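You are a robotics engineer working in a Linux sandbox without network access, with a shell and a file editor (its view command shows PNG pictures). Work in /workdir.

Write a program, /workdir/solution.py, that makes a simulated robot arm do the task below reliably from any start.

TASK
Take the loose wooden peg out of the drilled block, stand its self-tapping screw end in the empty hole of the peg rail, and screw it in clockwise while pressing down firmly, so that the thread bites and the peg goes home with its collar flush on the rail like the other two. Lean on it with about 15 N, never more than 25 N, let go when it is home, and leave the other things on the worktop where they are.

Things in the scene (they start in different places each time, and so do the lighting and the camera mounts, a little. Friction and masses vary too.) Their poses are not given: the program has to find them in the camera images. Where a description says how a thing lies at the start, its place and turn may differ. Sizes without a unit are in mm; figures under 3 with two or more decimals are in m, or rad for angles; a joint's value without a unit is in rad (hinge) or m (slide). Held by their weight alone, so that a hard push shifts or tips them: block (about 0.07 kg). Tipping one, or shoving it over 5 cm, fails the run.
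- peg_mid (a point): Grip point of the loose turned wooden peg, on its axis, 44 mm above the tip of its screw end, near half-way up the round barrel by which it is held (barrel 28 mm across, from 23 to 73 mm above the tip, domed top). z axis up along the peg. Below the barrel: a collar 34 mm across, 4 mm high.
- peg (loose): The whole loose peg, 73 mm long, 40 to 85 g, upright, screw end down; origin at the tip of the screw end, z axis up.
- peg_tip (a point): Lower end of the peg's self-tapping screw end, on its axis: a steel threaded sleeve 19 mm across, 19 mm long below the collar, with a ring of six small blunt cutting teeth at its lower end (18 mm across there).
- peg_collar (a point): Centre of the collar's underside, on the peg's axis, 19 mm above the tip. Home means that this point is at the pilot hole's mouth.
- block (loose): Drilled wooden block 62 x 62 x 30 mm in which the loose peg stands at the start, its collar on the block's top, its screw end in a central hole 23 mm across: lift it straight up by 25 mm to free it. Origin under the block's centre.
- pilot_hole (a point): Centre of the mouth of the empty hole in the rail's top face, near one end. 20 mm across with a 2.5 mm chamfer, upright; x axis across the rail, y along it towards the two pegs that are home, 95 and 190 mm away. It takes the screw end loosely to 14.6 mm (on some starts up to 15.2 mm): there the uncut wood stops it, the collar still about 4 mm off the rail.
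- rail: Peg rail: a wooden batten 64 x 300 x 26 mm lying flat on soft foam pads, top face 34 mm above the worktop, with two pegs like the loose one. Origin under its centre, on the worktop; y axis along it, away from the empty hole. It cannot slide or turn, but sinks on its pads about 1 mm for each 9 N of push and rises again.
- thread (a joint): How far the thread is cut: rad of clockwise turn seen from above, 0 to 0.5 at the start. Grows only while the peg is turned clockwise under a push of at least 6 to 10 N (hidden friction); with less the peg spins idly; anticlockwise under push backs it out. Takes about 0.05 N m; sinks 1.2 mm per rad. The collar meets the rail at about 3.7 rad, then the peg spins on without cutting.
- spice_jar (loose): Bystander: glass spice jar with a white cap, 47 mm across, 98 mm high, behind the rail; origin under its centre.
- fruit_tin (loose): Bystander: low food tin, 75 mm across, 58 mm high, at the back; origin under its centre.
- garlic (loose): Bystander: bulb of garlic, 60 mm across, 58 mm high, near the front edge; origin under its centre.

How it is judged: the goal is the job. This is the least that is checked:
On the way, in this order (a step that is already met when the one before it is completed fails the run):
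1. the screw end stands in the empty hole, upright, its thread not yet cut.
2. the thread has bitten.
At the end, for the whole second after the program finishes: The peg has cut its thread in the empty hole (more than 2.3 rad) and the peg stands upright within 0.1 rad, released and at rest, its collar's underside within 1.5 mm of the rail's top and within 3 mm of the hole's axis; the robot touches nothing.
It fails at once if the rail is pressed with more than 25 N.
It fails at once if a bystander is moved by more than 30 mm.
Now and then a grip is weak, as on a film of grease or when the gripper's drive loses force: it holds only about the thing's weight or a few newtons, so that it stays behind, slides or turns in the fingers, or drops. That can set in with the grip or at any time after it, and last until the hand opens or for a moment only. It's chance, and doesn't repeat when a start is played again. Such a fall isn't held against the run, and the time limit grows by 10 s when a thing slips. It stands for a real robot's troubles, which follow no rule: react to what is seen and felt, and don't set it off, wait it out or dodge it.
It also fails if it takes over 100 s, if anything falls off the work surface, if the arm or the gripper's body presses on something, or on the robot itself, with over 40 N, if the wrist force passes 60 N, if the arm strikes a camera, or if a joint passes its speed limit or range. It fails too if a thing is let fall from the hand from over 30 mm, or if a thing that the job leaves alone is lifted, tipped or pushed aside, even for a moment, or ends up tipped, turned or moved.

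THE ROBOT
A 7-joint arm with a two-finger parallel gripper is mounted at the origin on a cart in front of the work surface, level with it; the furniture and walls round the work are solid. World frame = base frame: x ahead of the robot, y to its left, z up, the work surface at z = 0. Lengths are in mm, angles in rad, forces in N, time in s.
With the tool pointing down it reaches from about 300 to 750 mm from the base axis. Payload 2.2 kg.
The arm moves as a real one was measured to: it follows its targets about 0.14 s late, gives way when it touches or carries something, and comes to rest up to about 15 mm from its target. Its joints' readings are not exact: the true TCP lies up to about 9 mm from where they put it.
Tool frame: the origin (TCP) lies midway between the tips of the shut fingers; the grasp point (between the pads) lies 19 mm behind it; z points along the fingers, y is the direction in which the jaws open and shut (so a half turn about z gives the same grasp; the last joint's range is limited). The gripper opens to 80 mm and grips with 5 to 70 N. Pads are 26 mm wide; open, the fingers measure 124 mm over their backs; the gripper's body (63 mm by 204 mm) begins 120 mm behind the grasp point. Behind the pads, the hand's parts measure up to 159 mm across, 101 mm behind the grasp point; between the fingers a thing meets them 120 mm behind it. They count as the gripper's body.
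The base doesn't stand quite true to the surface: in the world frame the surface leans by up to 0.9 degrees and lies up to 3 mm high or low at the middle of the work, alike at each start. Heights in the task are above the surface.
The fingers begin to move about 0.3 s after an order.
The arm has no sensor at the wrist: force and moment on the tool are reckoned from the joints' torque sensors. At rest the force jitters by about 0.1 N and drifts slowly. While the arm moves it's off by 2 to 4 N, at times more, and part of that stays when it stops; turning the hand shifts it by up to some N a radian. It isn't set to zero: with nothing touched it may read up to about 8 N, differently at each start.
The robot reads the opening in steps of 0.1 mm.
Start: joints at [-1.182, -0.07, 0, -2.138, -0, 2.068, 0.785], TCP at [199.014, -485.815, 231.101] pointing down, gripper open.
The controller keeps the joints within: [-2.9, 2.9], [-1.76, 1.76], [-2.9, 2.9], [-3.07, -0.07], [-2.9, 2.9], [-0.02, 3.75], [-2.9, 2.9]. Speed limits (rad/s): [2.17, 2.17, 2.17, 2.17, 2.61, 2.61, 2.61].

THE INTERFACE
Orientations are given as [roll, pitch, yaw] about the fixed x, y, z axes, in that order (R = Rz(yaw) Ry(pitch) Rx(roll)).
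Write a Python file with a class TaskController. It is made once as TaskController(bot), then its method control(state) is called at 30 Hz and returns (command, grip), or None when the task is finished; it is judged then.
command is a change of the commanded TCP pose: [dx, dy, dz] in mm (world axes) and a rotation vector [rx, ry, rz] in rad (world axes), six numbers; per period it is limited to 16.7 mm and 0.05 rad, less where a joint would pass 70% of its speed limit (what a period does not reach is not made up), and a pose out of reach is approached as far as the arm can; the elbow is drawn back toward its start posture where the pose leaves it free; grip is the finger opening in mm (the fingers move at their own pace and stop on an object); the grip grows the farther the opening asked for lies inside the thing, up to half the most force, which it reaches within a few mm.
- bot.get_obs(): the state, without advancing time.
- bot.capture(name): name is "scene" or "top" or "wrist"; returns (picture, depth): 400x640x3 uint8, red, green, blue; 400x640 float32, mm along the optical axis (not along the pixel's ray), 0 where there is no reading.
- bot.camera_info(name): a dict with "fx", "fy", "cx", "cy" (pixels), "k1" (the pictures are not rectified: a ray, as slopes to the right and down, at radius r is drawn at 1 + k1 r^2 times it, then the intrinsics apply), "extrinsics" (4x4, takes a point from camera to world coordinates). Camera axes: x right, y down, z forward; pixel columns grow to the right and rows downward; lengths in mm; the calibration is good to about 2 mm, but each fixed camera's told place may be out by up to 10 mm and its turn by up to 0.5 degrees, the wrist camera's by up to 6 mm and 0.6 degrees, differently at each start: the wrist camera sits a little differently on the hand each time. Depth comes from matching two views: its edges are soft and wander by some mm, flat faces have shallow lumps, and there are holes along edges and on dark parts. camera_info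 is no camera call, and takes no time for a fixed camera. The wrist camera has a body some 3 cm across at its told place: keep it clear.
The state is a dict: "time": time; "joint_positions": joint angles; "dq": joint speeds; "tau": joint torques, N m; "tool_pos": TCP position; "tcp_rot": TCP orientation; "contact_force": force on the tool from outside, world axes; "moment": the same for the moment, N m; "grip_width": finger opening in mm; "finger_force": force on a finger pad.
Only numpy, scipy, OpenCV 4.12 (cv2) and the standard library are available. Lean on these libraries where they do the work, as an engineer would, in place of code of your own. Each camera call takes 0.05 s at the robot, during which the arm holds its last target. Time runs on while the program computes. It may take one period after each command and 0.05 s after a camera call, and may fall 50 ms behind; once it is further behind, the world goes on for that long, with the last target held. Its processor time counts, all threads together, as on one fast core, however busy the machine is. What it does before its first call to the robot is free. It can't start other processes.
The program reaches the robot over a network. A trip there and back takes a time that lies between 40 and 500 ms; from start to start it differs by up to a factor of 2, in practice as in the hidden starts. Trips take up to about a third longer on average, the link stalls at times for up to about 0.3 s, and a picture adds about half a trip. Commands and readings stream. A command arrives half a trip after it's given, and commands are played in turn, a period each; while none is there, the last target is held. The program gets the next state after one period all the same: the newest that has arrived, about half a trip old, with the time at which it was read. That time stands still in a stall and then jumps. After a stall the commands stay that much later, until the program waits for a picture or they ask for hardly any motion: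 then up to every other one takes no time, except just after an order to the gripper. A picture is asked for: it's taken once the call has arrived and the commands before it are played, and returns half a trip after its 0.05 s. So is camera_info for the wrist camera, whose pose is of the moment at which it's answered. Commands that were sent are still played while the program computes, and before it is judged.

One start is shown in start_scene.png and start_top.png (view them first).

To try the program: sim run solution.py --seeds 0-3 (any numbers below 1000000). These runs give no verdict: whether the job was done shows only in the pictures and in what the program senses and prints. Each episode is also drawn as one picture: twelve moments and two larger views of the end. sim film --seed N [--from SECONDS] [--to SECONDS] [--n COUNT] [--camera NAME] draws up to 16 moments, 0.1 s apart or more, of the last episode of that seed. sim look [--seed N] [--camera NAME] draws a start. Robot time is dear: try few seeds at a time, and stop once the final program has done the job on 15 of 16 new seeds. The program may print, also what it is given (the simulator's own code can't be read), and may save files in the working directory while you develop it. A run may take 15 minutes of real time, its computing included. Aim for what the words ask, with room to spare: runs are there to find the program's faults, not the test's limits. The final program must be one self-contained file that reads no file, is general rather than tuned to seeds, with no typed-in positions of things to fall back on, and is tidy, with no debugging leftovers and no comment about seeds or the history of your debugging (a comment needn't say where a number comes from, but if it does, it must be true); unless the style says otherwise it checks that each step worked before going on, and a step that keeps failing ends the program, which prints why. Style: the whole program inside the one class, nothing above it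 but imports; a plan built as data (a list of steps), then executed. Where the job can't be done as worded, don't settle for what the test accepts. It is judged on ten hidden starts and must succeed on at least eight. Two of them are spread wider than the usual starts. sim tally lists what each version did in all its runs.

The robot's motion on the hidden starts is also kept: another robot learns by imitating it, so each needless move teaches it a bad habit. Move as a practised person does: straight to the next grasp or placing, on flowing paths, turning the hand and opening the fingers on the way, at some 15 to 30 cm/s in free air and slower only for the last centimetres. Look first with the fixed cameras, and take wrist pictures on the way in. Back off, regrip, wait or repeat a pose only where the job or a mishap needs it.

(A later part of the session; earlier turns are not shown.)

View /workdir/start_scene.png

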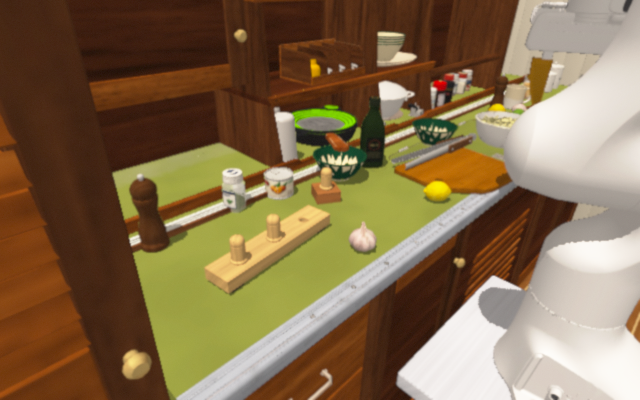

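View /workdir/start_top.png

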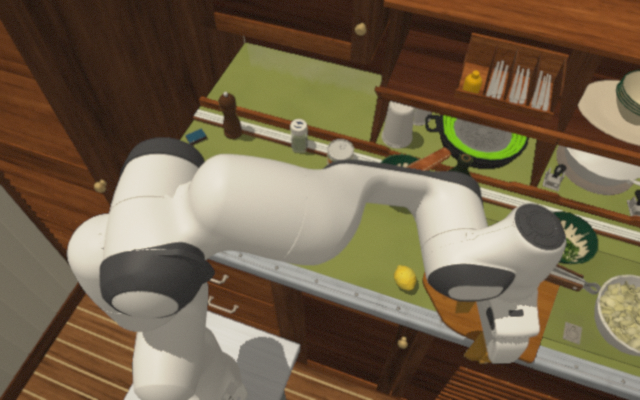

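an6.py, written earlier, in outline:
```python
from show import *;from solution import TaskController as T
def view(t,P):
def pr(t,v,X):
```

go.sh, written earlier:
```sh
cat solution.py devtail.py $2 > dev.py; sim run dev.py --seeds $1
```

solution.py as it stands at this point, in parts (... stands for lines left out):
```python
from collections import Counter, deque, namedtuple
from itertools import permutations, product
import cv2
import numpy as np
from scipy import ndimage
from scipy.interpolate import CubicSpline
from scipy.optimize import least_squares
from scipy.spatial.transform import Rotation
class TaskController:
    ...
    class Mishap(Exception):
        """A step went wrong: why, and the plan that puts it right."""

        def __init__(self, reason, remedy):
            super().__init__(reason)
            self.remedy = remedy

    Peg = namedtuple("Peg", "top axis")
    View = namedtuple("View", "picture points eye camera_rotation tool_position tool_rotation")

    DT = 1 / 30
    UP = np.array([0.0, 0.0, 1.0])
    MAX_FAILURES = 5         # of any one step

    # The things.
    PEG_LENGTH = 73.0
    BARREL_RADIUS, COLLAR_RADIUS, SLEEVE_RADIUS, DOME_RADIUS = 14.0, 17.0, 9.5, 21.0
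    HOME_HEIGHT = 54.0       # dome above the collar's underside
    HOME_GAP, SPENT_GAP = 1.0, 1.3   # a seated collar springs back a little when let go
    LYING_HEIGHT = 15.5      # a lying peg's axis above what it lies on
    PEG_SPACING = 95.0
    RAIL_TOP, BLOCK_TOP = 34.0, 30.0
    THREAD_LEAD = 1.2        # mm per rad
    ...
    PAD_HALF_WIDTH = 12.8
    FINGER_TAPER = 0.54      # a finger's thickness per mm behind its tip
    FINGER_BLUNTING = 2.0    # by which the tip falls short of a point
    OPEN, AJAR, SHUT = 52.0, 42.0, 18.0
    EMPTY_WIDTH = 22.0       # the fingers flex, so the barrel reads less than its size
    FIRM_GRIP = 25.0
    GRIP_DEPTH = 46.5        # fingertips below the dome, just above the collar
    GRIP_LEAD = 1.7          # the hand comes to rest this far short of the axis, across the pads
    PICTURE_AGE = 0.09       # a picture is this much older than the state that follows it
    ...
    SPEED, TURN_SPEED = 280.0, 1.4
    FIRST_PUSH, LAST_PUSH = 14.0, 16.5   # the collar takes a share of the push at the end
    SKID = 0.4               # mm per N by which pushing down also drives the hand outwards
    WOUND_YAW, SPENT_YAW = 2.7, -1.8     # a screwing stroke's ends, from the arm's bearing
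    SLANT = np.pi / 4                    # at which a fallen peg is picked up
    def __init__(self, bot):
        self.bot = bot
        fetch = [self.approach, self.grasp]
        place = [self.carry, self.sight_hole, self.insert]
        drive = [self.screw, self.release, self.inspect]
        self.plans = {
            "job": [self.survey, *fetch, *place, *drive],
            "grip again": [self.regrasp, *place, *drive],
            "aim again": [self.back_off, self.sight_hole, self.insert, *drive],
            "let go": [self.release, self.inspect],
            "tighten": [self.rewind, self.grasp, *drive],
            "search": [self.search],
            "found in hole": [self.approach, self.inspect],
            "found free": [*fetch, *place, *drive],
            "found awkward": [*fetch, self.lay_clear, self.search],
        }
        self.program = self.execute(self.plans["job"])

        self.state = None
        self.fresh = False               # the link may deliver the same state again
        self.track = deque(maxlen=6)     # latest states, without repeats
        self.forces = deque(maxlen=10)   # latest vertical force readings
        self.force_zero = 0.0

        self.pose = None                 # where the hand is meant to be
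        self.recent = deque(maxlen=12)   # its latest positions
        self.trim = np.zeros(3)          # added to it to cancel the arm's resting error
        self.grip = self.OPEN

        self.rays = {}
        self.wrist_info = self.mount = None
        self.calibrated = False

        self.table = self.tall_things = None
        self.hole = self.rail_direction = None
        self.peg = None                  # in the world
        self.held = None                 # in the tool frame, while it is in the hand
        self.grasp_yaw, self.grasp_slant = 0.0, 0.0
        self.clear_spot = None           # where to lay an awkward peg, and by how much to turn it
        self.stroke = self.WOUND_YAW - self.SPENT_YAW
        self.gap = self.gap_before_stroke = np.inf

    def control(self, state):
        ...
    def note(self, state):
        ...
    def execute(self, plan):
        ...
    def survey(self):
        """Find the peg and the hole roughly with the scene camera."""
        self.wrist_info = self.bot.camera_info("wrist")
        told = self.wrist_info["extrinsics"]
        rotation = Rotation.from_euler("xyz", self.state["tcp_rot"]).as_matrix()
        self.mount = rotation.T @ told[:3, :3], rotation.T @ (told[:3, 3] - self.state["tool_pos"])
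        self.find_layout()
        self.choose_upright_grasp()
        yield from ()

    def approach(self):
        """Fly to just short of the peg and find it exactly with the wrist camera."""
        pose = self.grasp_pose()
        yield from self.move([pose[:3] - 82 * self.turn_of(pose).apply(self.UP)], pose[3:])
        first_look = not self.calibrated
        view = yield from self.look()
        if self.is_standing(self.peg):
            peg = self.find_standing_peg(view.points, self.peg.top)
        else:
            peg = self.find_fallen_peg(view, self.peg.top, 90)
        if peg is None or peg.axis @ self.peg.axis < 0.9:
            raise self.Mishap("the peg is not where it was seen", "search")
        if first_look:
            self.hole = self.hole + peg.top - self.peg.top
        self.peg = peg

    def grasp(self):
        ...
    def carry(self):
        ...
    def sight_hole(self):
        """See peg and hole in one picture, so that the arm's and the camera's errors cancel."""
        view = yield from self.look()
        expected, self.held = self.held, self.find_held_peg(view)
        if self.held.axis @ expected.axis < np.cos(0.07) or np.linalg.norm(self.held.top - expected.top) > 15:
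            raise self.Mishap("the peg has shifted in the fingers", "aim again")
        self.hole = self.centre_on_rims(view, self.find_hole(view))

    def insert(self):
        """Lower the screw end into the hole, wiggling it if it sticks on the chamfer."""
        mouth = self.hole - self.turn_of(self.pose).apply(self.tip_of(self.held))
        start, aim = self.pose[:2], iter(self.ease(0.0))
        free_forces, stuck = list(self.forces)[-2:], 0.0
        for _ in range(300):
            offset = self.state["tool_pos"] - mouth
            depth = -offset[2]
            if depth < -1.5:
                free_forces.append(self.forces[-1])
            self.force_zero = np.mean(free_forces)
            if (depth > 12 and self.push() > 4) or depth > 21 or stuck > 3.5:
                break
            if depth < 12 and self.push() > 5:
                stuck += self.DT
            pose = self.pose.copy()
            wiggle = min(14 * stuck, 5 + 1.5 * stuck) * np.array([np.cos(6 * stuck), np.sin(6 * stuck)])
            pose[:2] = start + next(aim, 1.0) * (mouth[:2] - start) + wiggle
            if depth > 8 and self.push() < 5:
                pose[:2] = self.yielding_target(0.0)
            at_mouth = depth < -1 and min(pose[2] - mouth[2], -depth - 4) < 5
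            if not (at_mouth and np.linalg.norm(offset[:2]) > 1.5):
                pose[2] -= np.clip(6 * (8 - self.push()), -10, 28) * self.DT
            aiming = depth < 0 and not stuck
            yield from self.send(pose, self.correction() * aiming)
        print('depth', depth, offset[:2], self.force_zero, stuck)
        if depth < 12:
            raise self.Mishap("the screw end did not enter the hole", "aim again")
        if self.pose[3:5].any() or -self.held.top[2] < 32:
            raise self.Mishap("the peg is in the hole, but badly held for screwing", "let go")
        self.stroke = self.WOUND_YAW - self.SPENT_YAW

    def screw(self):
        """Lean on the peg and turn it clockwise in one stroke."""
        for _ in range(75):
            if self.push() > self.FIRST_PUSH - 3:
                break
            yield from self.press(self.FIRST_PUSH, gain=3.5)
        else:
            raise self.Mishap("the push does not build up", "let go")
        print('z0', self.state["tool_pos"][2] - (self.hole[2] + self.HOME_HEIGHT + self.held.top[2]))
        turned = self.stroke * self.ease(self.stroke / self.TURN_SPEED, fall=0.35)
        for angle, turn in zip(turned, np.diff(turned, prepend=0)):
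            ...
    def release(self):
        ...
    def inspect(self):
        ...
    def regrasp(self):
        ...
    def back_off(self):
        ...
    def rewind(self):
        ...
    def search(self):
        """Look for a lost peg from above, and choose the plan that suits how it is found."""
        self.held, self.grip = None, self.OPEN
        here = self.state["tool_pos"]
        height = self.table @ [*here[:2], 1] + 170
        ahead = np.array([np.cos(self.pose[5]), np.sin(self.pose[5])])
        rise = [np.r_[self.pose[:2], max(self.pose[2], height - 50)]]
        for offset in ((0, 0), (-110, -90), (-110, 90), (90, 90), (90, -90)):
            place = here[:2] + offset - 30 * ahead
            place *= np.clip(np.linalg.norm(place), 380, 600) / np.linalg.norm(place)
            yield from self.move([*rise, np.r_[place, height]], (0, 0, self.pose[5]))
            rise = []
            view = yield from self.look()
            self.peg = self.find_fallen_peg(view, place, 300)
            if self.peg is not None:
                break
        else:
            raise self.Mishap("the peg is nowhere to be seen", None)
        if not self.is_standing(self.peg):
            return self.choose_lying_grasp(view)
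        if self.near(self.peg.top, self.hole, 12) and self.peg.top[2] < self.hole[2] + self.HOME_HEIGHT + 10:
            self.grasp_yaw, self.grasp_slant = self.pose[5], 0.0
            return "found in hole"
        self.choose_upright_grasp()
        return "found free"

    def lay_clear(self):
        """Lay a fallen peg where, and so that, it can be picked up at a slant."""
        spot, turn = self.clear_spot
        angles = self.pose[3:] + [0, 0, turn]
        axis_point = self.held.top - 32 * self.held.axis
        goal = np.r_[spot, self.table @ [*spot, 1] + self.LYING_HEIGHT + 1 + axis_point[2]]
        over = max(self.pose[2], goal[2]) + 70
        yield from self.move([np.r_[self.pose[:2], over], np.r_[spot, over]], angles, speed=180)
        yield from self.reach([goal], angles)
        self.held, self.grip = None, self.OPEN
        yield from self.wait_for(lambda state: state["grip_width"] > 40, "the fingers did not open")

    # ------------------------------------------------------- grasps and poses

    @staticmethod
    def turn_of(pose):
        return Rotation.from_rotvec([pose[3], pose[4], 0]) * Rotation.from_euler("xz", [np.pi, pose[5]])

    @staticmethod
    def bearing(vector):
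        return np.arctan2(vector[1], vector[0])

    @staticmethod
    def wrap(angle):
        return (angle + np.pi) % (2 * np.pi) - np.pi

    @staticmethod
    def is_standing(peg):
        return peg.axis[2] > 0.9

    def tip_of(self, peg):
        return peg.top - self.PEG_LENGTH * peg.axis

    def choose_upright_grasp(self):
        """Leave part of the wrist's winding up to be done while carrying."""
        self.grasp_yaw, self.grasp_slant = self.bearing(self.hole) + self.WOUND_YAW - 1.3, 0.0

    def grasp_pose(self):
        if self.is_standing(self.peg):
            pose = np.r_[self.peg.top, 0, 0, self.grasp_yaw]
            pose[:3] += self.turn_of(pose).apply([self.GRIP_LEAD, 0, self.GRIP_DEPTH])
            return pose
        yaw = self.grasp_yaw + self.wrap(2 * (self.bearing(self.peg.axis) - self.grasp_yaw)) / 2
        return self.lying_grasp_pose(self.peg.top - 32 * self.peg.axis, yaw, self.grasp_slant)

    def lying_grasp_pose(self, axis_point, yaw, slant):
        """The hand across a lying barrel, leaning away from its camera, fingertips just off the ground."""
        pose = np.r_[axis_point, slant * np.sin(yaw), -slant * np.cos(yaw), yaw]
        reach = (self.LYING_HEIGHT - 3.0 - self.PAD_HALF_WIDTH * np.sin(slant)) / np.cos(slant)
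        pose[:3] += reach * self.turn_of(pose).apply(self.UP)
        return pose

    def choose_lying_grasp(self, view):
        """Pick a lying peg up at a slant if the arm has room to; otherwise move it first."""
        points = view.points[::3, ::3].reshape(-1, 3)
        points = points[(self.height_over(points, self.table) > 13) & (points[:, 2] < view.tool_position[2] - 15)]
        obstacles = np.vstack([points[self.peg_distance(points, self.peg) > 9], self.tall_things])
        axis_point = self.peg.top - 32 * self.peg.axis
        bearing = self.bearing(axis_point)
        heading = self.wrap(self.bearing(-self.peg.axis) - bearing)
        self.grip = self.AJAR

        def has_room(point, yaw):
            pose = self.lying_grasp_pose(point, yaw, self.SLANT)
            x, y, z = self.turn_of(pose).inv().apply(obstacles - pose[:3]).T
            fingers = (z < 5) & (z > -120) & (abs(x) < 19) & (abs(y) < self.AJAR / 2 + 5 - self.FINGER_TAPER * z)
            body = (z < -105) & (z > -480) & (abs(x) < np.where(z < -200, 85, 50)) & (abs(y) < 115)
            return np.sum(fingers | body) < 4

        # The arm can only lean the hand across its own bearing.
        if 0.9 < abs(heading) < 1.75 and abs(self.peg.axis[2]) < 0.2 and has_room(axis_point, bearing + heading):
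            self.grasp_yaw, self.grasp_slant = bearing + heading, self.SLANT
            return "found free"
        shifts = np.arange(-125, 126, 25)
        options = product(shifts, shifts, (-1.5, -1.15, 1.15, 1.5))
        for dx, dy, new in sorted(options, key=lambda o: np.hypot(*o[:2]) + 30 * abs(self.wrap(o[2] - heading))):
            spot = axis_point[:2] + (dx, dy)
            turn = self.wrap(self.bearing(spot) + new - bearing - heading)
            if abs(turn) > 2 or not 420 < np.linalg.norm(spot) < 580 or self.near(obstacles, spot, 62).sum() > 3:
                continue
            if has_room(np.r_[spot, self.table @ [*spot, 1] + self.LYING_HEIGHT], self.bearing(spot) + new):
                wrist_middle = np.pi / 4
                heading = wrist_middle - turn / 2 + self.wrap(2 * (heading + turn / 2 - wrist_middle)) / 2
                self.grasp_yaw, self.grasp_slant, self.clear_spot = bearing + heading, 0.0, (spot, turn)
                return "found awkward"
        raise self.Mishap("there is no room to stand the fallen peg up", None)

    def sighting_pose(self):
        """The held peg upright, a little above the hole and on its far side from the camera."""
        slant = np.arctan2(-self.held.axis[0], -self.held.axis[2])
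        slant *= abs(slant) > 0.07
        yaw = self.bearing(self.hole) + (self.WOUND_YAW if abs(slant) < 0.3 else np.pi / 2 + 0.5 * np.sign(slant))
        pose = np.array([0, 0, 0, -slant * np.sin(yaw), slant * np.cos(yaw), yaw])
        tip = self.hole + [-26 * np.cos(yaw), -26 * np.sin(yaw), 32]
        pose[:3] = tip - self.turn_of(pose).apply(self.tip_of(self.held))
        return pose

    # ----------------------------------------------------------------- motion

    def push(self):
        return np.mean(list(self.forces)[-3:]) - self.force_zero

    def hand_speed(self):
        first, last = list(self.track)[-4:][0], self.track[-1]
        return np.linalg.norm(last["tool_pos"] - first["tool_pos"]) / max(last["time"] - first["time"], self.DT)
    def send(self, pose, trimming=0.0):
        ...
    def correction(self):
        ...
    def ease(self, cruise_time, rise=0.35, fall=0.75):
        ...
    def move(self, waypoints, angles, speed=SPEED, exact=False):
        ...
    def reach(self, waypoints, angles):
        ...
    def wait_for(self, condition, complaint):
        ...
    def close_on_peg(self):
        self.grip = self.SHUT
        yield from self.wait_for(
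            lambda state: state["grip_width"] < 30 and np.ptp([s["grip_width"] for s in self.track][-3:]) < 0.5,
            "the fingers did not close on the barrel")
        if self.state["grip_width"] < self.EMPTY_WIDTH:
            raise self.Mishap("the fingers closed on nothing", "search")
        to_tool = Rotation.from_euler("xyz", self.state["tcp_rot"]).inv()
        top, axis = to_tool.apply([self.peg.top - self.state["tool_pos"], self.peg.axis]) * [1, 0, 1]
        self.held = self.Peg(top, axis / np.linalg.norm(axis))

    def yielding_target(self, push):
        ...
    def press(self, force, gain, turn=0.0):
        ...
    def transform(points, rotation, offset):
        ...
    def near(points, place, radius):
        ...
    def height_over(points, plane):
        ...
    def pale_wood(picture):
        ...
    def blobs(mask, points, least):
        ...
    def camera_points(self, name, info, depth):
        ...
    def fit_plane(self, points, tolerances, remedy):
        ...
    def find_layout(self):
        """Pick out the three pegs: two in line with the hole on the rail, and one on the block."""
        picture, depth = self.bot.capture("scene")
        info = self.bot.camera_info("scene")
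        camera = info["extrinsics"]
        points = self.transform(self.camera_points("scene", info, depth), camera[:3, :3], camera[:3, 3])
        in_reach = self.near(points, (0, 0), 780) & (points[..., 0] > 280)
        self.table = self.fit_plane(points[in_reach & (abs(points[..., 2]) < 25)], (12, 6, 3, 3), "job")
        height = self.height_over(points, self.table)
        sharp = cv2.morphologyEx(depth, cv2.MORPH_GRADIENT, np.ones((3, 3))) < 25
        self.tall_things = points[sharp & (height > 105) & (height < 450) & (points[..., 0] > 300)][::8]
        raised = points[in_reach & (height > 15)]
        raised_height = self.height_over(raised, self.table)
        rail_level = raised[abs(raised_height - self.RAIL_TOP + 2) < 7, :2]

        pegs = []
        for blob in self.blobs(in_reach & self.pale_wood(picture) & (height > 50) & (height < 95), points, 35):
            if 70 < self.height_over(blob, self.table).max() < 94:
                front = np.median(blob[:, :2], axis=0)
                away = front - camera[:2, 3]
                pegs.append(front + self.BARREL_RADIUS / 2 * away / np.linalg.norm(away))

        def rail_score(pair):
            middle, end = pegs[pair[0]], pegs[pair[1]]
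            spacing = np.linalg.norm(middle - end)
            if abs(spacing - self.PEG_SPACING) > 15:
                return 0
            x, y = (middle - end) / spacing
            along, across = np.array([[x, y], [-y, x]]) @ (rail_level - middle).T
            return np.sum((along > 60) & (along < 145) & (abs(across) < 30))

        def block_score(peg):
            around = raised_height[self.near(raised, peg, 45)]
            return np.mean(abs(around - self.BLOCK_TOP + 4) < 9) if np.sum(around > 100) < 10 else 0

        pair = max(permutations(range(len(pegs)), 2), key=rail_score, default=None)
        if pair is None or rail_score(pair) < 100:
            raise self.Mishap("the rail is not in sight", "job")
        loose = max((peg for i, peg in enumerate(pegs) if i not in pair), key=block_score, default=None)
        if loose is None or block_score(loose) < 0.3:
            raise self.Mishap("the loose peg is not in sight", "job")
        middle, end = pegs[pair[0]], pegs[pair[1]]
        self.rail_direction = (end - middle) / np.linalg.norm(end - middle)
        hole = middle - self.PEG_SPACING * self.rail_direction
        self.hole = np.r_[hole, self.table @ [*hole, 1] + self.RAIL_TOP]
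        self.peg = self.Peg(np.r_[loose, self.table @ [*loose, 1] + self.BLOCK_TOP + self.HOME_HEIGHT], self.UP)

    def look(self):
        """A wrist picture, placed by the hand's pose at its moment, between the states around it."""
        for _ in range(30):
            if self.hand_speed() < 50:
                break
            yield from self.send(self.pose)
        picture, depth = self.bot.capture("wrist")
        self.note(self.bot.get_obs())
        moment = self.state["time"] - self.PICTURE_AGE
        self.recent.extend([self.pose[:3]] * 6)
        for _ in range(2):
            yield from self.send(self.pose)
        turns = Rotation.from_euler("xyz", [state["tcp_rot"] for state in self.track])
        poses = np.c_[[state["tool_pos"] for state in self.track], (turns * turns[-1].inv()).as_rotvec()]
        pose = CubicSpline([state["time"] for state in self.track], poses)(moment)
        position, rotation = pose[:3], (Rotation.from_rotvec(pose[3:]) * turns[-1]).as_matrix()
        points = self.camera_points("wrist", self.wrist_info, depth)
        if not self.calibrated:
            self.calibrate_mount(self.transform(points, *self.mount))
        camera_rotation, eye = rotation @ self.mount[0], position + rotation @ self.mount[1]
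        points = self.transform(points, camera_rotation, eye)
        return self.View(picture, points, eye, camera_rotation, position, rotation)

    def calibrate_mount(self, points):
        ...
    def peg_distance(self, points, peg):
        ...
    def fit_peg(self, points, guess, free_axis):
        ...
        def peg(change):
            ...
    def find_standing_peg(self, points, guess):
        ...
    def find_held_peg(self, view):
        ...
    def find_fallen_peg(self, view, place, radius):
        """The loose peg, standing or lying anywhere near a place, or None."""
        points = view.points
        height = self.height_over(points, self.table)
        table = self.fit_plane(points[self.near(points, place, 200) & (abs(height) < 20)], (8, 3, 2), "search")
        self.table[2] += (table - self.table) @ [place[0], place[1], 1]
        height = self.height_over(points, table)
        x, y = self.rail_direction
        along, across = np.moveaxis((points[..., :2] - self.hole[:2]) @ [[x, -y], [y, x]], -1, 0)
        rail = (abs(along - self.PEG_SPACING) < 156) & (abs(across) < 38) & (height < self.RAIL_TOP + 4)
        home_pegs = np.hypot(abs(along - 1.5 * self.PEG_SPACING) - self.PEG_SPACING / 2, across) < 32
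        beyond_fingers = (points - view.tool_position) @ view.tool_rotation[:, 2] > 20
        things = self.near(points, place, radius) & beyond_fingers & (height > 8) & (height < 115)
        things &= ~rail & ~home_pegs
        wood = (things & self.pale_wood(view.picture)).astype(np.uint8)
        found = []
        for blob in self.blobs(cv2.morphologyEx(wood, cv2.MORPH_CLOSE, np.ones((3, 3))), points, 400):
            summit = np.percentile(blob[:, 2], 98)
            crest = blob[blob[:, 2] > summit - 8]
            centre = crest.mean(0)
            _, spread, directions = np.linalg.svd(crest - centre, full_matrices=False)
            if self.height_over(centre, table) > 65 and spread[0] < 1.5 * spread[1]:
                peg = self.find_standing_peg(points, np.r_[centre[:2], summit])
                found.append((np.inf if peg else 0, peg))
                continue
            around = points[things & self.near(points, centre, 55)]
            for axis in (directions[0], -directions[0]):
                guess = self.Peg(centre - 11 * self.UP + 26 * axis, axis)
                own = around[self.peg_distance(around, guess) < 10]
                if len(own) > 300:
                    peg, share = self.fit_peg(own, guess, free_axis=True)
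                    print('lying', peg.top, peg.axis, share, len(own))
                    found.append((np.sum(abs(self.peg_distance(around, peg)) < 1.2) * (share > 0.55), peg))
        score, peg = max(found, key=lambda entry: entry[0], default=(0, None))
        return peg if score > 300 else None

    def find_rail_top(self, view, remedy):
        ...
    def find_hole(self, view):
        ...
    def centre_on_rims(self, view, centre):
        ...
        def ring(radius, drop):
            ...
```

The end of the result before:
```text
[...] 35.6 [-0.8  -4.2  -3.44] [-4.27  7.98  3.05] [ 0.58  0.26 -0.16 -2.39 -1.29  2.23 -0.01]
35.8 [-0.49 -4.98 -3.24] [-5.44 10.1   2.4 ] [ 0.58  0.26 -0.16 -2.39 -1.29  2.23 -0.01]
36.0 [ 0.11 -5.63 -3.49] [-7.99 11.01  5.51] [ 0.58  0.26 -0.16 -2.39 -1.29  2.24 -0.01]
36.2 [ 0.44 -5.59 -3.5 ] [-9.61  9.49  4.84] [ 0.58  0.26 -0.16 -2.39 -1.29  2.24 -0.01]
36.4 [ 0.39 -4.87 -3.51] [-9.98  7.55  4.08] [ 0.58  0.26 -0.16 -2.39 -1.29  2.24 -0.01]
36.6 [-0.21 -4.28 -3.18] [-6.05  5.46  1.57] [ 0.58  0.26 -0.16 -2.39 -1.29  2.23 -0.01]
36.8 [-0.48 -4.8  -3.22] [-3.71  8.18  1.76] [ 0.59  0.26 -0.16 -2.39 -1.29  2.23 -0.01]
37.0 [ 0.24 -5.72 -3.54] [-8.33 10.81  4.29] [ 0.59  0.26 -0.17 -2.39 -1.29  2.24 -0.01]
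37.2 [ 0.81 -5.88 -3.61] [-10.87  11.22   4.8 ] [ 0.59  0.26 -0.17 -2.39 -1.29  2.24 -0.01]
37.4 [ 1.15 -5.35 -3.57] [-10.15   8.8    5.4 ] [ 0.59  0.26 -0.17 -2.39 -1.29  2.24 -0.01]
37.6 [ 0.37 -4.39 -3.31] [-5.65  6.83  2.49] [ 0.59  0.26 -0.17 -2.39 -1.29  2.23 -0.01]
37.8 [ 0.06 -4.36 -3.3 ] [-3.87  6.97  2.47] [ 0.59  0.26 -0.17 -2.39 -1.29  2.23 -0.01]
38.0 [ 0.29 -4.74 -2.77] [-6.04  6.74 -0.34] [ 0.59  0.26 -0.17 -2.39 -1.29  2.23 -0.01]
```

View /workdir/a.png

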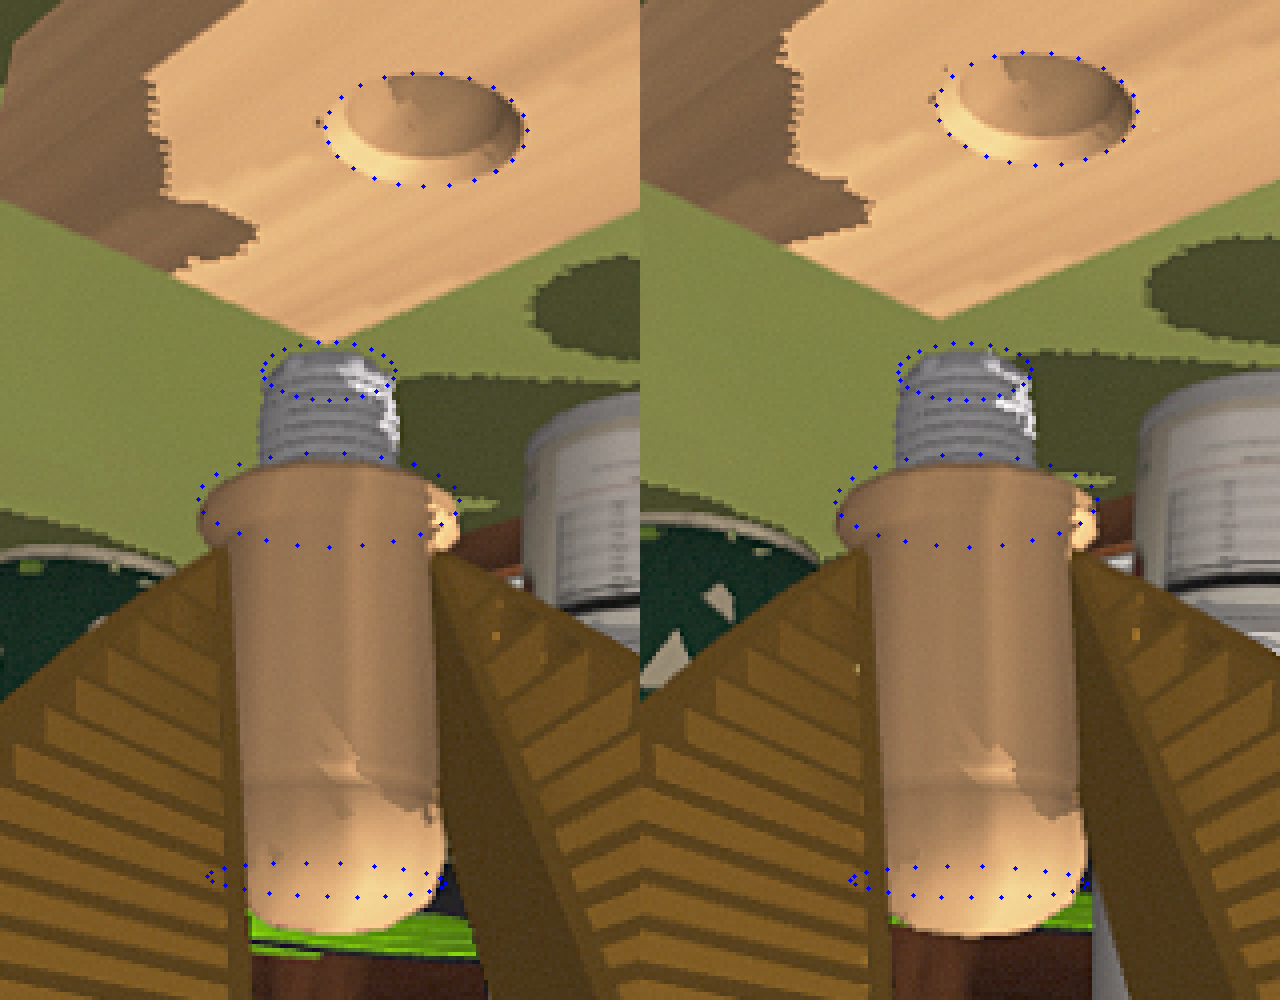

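```bash
cd /workdir; python3 - <<'E'
exec(open('ed.py').read())
sub('insert','''
    def insert(self):
        """Lower the screw end into the hole, wiggling it if it sticks on the chamfer."""
        aslant = self.pose[3:5].any()
        start, aim = self.pose[:2], iter(self.ease(0.0))
        free_forces, stuck = list(self.forces)[-2:], 0.0
        for _ in range(330):
            tip, axis = self.tool_turn().apply([self.tip_of(self.held), self.held.axis])
            mouth = self.hole - tip
            offset = self.state["tool_pos"] - mouth
            depth = -offset[2]
            if depth < -1.5:
                free_forces.append(self.forces[-1])
            self.force_zero = np.mean(free_forces)
            if (depth > 12 and self.push() > 4) or depth > 21 or stuck > 3.5:
                break
            if depth < 12 and self.push() > 5:
                stuck += self.DT
            pose = self.pose.copy()
            aiming = depth < 0 and not stuck
            tilt = np.cross(axis, self.UP)[:2] * aslant
            pose[3:5] += 1.5 * self.DT * tilt * aiming
            wiggle = min(14 * stuck, 5 + 1.5 * stuck) * np.array([np.cos(6 * stuck), np.sin(6 * stuck)])
            pose[:2] = start + next(aim, 1.0) * (mouth[:2] - start) + wiggle
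            if depth > 8 and self.push() < 5:
                pose[:2] = self.yielding_target(0.0)
            at_mouth = depth < -1 and min(pose[2] - mouth[2], -depth - 4) < 5
            astray = np.linalg.norm(offset[:2]) > 1.5 or np.linalg.norm(tilt) > 0.025
            if not (at_mouth and astray):
                pose[2] -= np.clip(6 * (8 - self.push()), -10, 28) * self.DT * self.fresh
            yield from self.send(pose, self.correction() * aiming)
        print('depth', depth, offset[:2], self.force_zero, stuck)
        if depth < 12:
            raise self.Mishap("the screw end did not enter the hole", "aim again")
        if aslant or -self.held.top[2] < 32:
            raise self.Mishap("the peg is in the hole, but badly held for screwing", "let go")
        self.stroke = self.WOUND_YAW - self.SPENT_YAW
''')
rep('''    def push(self):''','''    def tool_turn(self):
        return Rotation.from_euler("xyz", self.state["tcp_rot"])

    def push(self):''')
rep('Rotation.from_euler("xyz", self.state["tcp_rot"]).as_matrix()','self.tool_turn().as_matrix()')
rep('''        to_tool = Rotation.from_euler("xyz", self.state["tcp_rot"]).inv()
        top, axis = to_tool.apply(''','''        top, axis = self.tool_turn().inv().apply(''')
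sub('choose_lying_grasp','''
    def choose_lying_grasp(self, view):
        """Pick a lying peg up at a slant if the arm has room to; otherwise move it first."""
        points = view.points[::3, ::3].reshape(-1, 3)
        points = points[(self.height_over(points, self.table) > 13) & (points[:, 2] < view.tool_position[2] - 20)]
        obstacles = np.vstack([points[self.peg_distance(points, self.peg) > 9], self.tall_things])
        middle = self.middle_of(self.peg)
        bearing = self.bearing(middle)
        heading = self.wrap(self.bearing(-self.peg.axis) - bearing)
        self.grip = self.AJAR

        def has_room(point, yaw):
            pose = self.lying_grasp_pose(point, yaw, self.SLANT)
            x, y, z = self.turn_of(pose).inv().apply(obstacles - pose[:3]).T
            fingers = (z < 5) & (abs(x) < 19 - 0.1 * z) & (abs(y) < self.AJAR / 2 + 5 - self.FINGER_TAPER * z)
            body = (z < -127) & (abs(x) < np.where(z < -220, 85, 44)) & (abs(y) < 114)
            return np.sum(np.where(z > -127, fingers, body & (z > -480))) < 4

        # The wrist's range lets the hand lean only over a peg whose tip points to the arm's left.
        if 0.9 < heading < 1.8 and abs(self.peg.axis[2]) < 0.2 and has_room(middle, bearing + heading):
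            self.grasp_yaw, self.grasp_slant = bearing + heading, self.SLANT
            return "found free"
        shifts = np.arange(-150, 151, 25)
        for shift in sorted(product(shifts, shifts), key=np.linalg.norm):
            spot = middle[:2] + shift
            if not 420 < np.linalg.norm(spot) < 590 or self.near(obstacles, spot, 58).sum() > 3:
                continue
            for new in (1.5, 1.15):
                if not has_room(np.r_[spot, self.table @ [*spot, 1] + self.LYING_HEIGHT], self.bearing(spot) + new):
                    continue
                # The jaws are alike, so the hand may start and end half a turn round.
                for start, end in ((0, 0), (1, 1), (-1, -1), (1, -1), (2, 0)):
                    start, end = heading + start * np.pi, new + end * np.pi
                    if self.SPENT_YAW < min(start, end) and max(start, end) < 3.2:
                        self.grasp_yaw, self.grasp_slant = bearing + start, 0.0
                        self.clear_spot = spot, self.bearing(spot) + end
                        return "found awkward"
        raise self.Mishap("there is no room to stand the fallen peg up", None)
''')
rep('''        spot, turn = self.clear_spot
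        angles = self.pose[3:] + [0, 0, turn]
        axis_point = self.held.top - 32 * self.held.axis
        goal = np.r_[spot, self.table @ [*spot, 1] + self.LYING_HEIGHT + 1 + axis_point[2]]
''','''        spot, yaw = self.clear_spot
        angles = np.array([0, 0, yaw])
        goal = np.r_[spot, self.table @ [*spot, 1] + self.LYING_HEIGHT + 1 + self.middle_of(self.held)[2]]
''')
rep("self.peg.top - 32 * self.peg.axis","self.middle_of(self.peg)")
rep('''    def choose_upright_grasp''','''    def middle_of(self, peg):
        return peg.top - 32 * peg.axis

    def choose_upright_grasp''')
rep("# where to lay an awkward peg, and by how much to turn it","# where, and at what yaw, to lay an awkward peg")
rep("def lying_grasp_pose(self, axis_point,","def lying_grasp_pose(self, middle,")
rep("np.r_[axis_point, slant","np.r_[middle, slant")
rep("                    print('lying', peg.top, peg.axis, share, len(own))\n","                    if share > .55: print('lying', peg.top, peg.axis, share, len(own))\n")
rep("(share > 0.55), peg","(share > 0.62), peg")
save()
E
cat > an7.py <<'E'
from an6 import *
g=pickle.load(open('d/g0.pkl','rb'))
class B:
    capture=lambda s,n:g[n][0];camera_info=lambda s,n:g[n][1]
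t=T(B());t.find_layout();tt=t.tall_things
S,P=load(85334632);v=view(t,P[2]);t.hole=np.array([478,38,38.]);t.rail_direction=np.array([.25,.97])
t.peg=t.find_fallen_peg(v,v.tool_position,300);print(t.peg)
im=np.full((700,1200,3),255,np.uint8)
p=v.points[::3,::3].reshape(-1,3);p=p[(t.height_over(p,t.table)>13)&(p[:,2]<150)]
for q,c in((tt,(0,0,255)),(p,(255,0,0))):
    for x in q: cv2.circle(im,(int(600-x[1]),int(900-x[0])),1,c)
try: print(t.choose_lying_grasp(v),t.clear_spot,t.grasp_yaw)
except Exception as e: print(e)
cv2.imwrite('a.png',im)
E
python3 an7.py
```

View /workdir/a.png

```text
lying [468.82 -19.76  17.31] [ 0.16  0.99 -0.05] 0.8536585365853658 2622
lying [459.34 -78.27  21.35] [-0.15 -0.99  0.07] 0.7227722772277227 2423
Peg(top=array([468.82, -19.76,  17.31]), axis=array([ 0.16,  0.99, -0.05]))
there is no room to stand the fallen peg up
```

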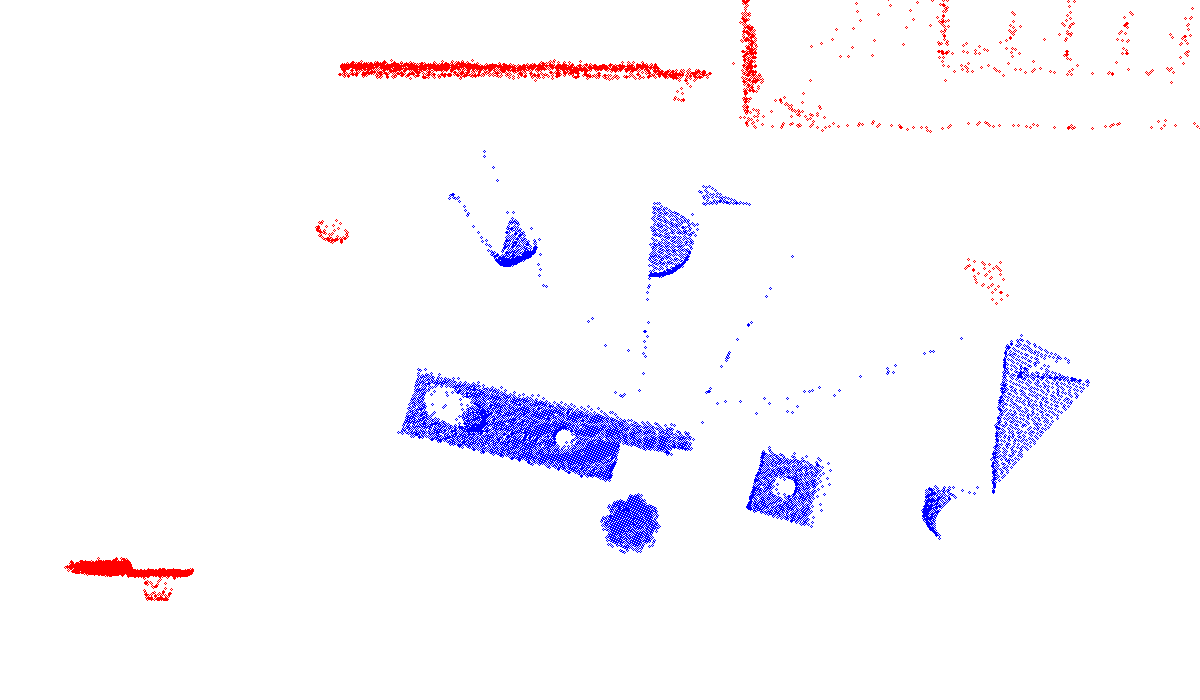

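```bash
cd /workdir; python3 - <<'E'
exec(open('ed.py').read())
rep('"picture points eye','"picture depth points eye')
rep("self.View(picture, points,","self.View(picture, depth, points,")
rep("points = view.points[::3, ::3].reshape(-1, 3)","points = view.points[self.away_from_edges(view.depth, 10)][::9]")
rep('''        sharp = cv2.morphologyEx(depth, cv2.MORPH_GRADIENT, np.ones((3, 3))) < 25
        self.tall_things = points[sharp & (height > 105) & (height < 450) & (points[..., 0] > 300)][::8]
''','''        tall = points[self.away_from_edges(depth, 25) & (height > 45) & (height < 450) & (points[..., 0] > 300)][::6]
''')
rep("        middle, end = pegs[pair[0]], pegs[pair[1]]\n        self.rail","        self.tall_things = tall[~self.near(tall, loose, 50)]\n        middle, end = pegs[pair[0]], pegs[pair[1]]\n        self.rail")
rep('''    @staticmethod
    def blobs''','''    @staticmethod
    def away_from_edges(depth, step):
        return cv2.morphologyEx(depth, cv2.MORPH_GRADIENT, np.ones((3, 3))) < step

    @staticmethod
    def blobs''')
rep("            self.hole = self.hole + peg.top - self.peg.top\n","            scene_error = peg.top - self.peg.top\n            self.hole, self.tall_things = self.hole + scene_error, self.tall_things + scene_error\n")
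save()
E
sed -i 's/t.View(im,/t.View(im,d,/' an6.py; sed -i 's/tt=t.tall_things/t.tall_things=t.tall_things[t.tall_things[:,0]>590];tt=t.tall_things/' an7.py; python3 an7.py;  sh go.sh 11,12 x3a.py | grep -vE "cal|z0|z1"
```

```text
lying [468.82 -19.76  17.31] [ 0.16  0.99 -0.05] 0.8536585365853658 2622
lying [459.34 -78.27  21.35] [-0.15 -0.99  0.07] 0.7227722772277227 2423
Peg(top=array([468.82, -19.76,  17.31]), axis=array([ 0.16,  0.99, -0.05]))
found awkward (array([463.64, -76.29]), np.float64(1.3369242754033317)) -1.7334652341270815
seed 11: ran (93.34 s, 0.38 s of it while the program computed)
  peaks (forces smoothed over 0.04 s; joint_speed as a share of its limit): {'wrist_N': 5.71, 'joint_speed': 0.71}
  printed:
    log 4459522
    drop at 16
    carry: the peg has slipped out of the fingers; next: search.
    lying [ 510.81 -191.23   20.07] [ 0.05 -1.    0.08] 0.7412353923205343 2395
    lying [ 507.38 -132.44   16.01] [-0.07  1.   -0.04] 0.8252730109204368 2563
    lying [ 505.44 -131.9    15.48] [-0.07  1.   -0.05] 0.9071207430340558 3871
    lying [ 509.52 -190.5    20.24] [ 0.07 -0.99  0.1 ] 0.6961602671118531 3594
    lying [ 520.98 -140.66   21.13] [0.4  0.91 0.12] 0.6655629139072847 2415
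    lying [ 496.65 -197.05   15.18] [-0.39 -0.92 -0.07] 0.8724727838258165 2572
    lying [ 493.92 -194.17   13.39] [-0.4  -0.91 -0.07] 0.8656 3747
    lying [ 517.22 -139.6    18.69] [0.39 0.92 0.1 ] 0.7525035765379113 3491
    held [-26.77  -1.01 -23.01] [-0.77 -0.03 -0.63] 0.8770370370370371
    dip (20.54061508178711, 21.410381317138672) [ 4.13  6.95 -1.51]
    refine [ 0.   -0.25  0.  ]
    depth -4.607468474183264 [-0.07 -8.04] -4.801888901644782 0.0
    insert: the screw end did not enter the hole; next: aim again.
    held [-26.66  -0.08 -23.06] [-0.77 -0.   -0.64] 0.9059701492537313
    dip (20.76582145690918, 20.42015838623047) [ 0.31  0.43 -2.37]
    refine [0.   0.25 0.  ]
    depth -4.663023330428388 [ 0.38 -9.9 ] -4.912846637725866 0.0
    insert: the screw end did not enter the hole; next: aim again.
    held [-26.63  -0.63 -23.03] [-0.77 -0.02 -0.63] 0.8839285714285714
    dip (21.146728515625, 20.409740447998047) [ 0.1  -0.01 -2.54]
    refine [0. 0. 0.]
    depth -4.882633417508288 [ 0.4  -9.71] -5.171204668627138 0.0
    insert: the screw end did not enter the hole; next: aim again.
    held [-26.56  -0.92 -22.99] [-0.77 -0.03 -0.63] 0.8940298507462686
    dip (20.610870361328125, 20.572032928466797) [-0.12 -0.25 -2.52]
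    refine [0.   0.25 0.  ]
    depth -4.881230922260642 [ 0.35 -9.89] -4.294577606076011 0.0
    insert: the screw end did not enter the hole; next: aim again.
    held [-26.57  -0.56 -23.01] [-0.77 -0.02 -0.64] 0.8971684053651267
    dip (20.920543670654297, 20.801048278808594) [-0.35 -0.14 -2.69]
    refine [0. 0. 0.]
    depth -2.287961434011777 [  0.   -10.17] -4.555098216652529 0.0
    Giving up at insert: the screw end did not enter the hole.
    survey@0.0 approach@0.0 grasp@3.2 carry@6.2 search@7.7 approach@9.5 grasp@13.4 lay_clear@15.5 search@20.8 approach@22.7 grasp@24.8 carry@27.0 sight_hole@30.3 insert@30.7 back_off@41.7 sight_hole@42.6 insert@43.3 back_off@54.3 sight_hole@55.2 insert@55.9 back_off@66.9 sight_hole@67.9 insert@68.5 back_off@79.5 sight_hole@80.4 insert@80.8
seed 12: ran (53.37 s, 0.17 s of it while the program computed)
  peaks (forces smoothed over 0.04 s; joint_speed as a share of its limit): {'wrist_N': 17.91, 'joint_speed': 0.66}
  printed:
    log 4458788
    drop at 16
    carry: the peg has slipped out of the fingers; next: search.
    lying [468.59 -19.55  17.77] [ 0.15  0.99 -0.05] 0.8653530377668309 2435
    lying [459.05 -78.26  22.05] [-0.17 -0.98  0.09] 0.7216312056737588 2254
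    lying [460.35 -77.62  22.07] [-0.15 -0.98  0.09] 0.6838602329450915 3604
    lying [469.42 -18.88  17.74] [ 0.16  0.99 -0.05] 0.9302325581395349 3868
    lying [ 452.37 -111.49   16.49] [-0.26 -0.96 -0.08] 0.8721109399075501 2594
    lying [467.32 -53.05  22.34] [0.23 0.97 0.11] 0.6617405582922824 2433
    lying [ 450.47 -109.76   15.26] [-0.24 -0.97 -0.07] 0.8885448916408669 3872
    lying [464.7  -52.29  20.88] [0.23 0.97 0.11] 0.7425742574257426 3633
    held [-25.24  -0.24 -25.57] [-0.76 -0.   -0.65] 0.9025875190258752
    dip (19.595949172973633, 20.350093841552734) [-0.66  3.61 -2.65]
    refine [-0.25 -0.25  0.  ]
    depth 16.477960539341424 [ 0.28 -0.63] -0.7684416782162335 0.0
    insert: the peg is in the hole, but badly held for screwing; next: let go.
    gap 4.054866607149329 [ 1.94 -3.89 59.16]
    inspect: the collar is 4.1 mm off the rail; next: tighten.
    gap 0.6895124976422338 [ 0.35  1.52 54.7 ]
    The peg is home.
    survey@0.0 approach@0.0 grasp@3.3 carry@5.6 search@7.0 approach@8.5 grasp@12.6 lay_clear@14.8 search@20.2 approach@21.9 grasp@24.0 carry@26.6 sight_hole@29.9 insert@30.5 release@33.8 approach@35.7 inspect@38.5 rewind@38.9 grasp@38.9 screw@41.3 release@45.6 approach@47.5 inspect@51.6
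seed 11 drawn, picture: /workdir/pics/film_36_11.png
seed 12 drawn, picture: /workdir/pics/film_36_12.png
2 run
```

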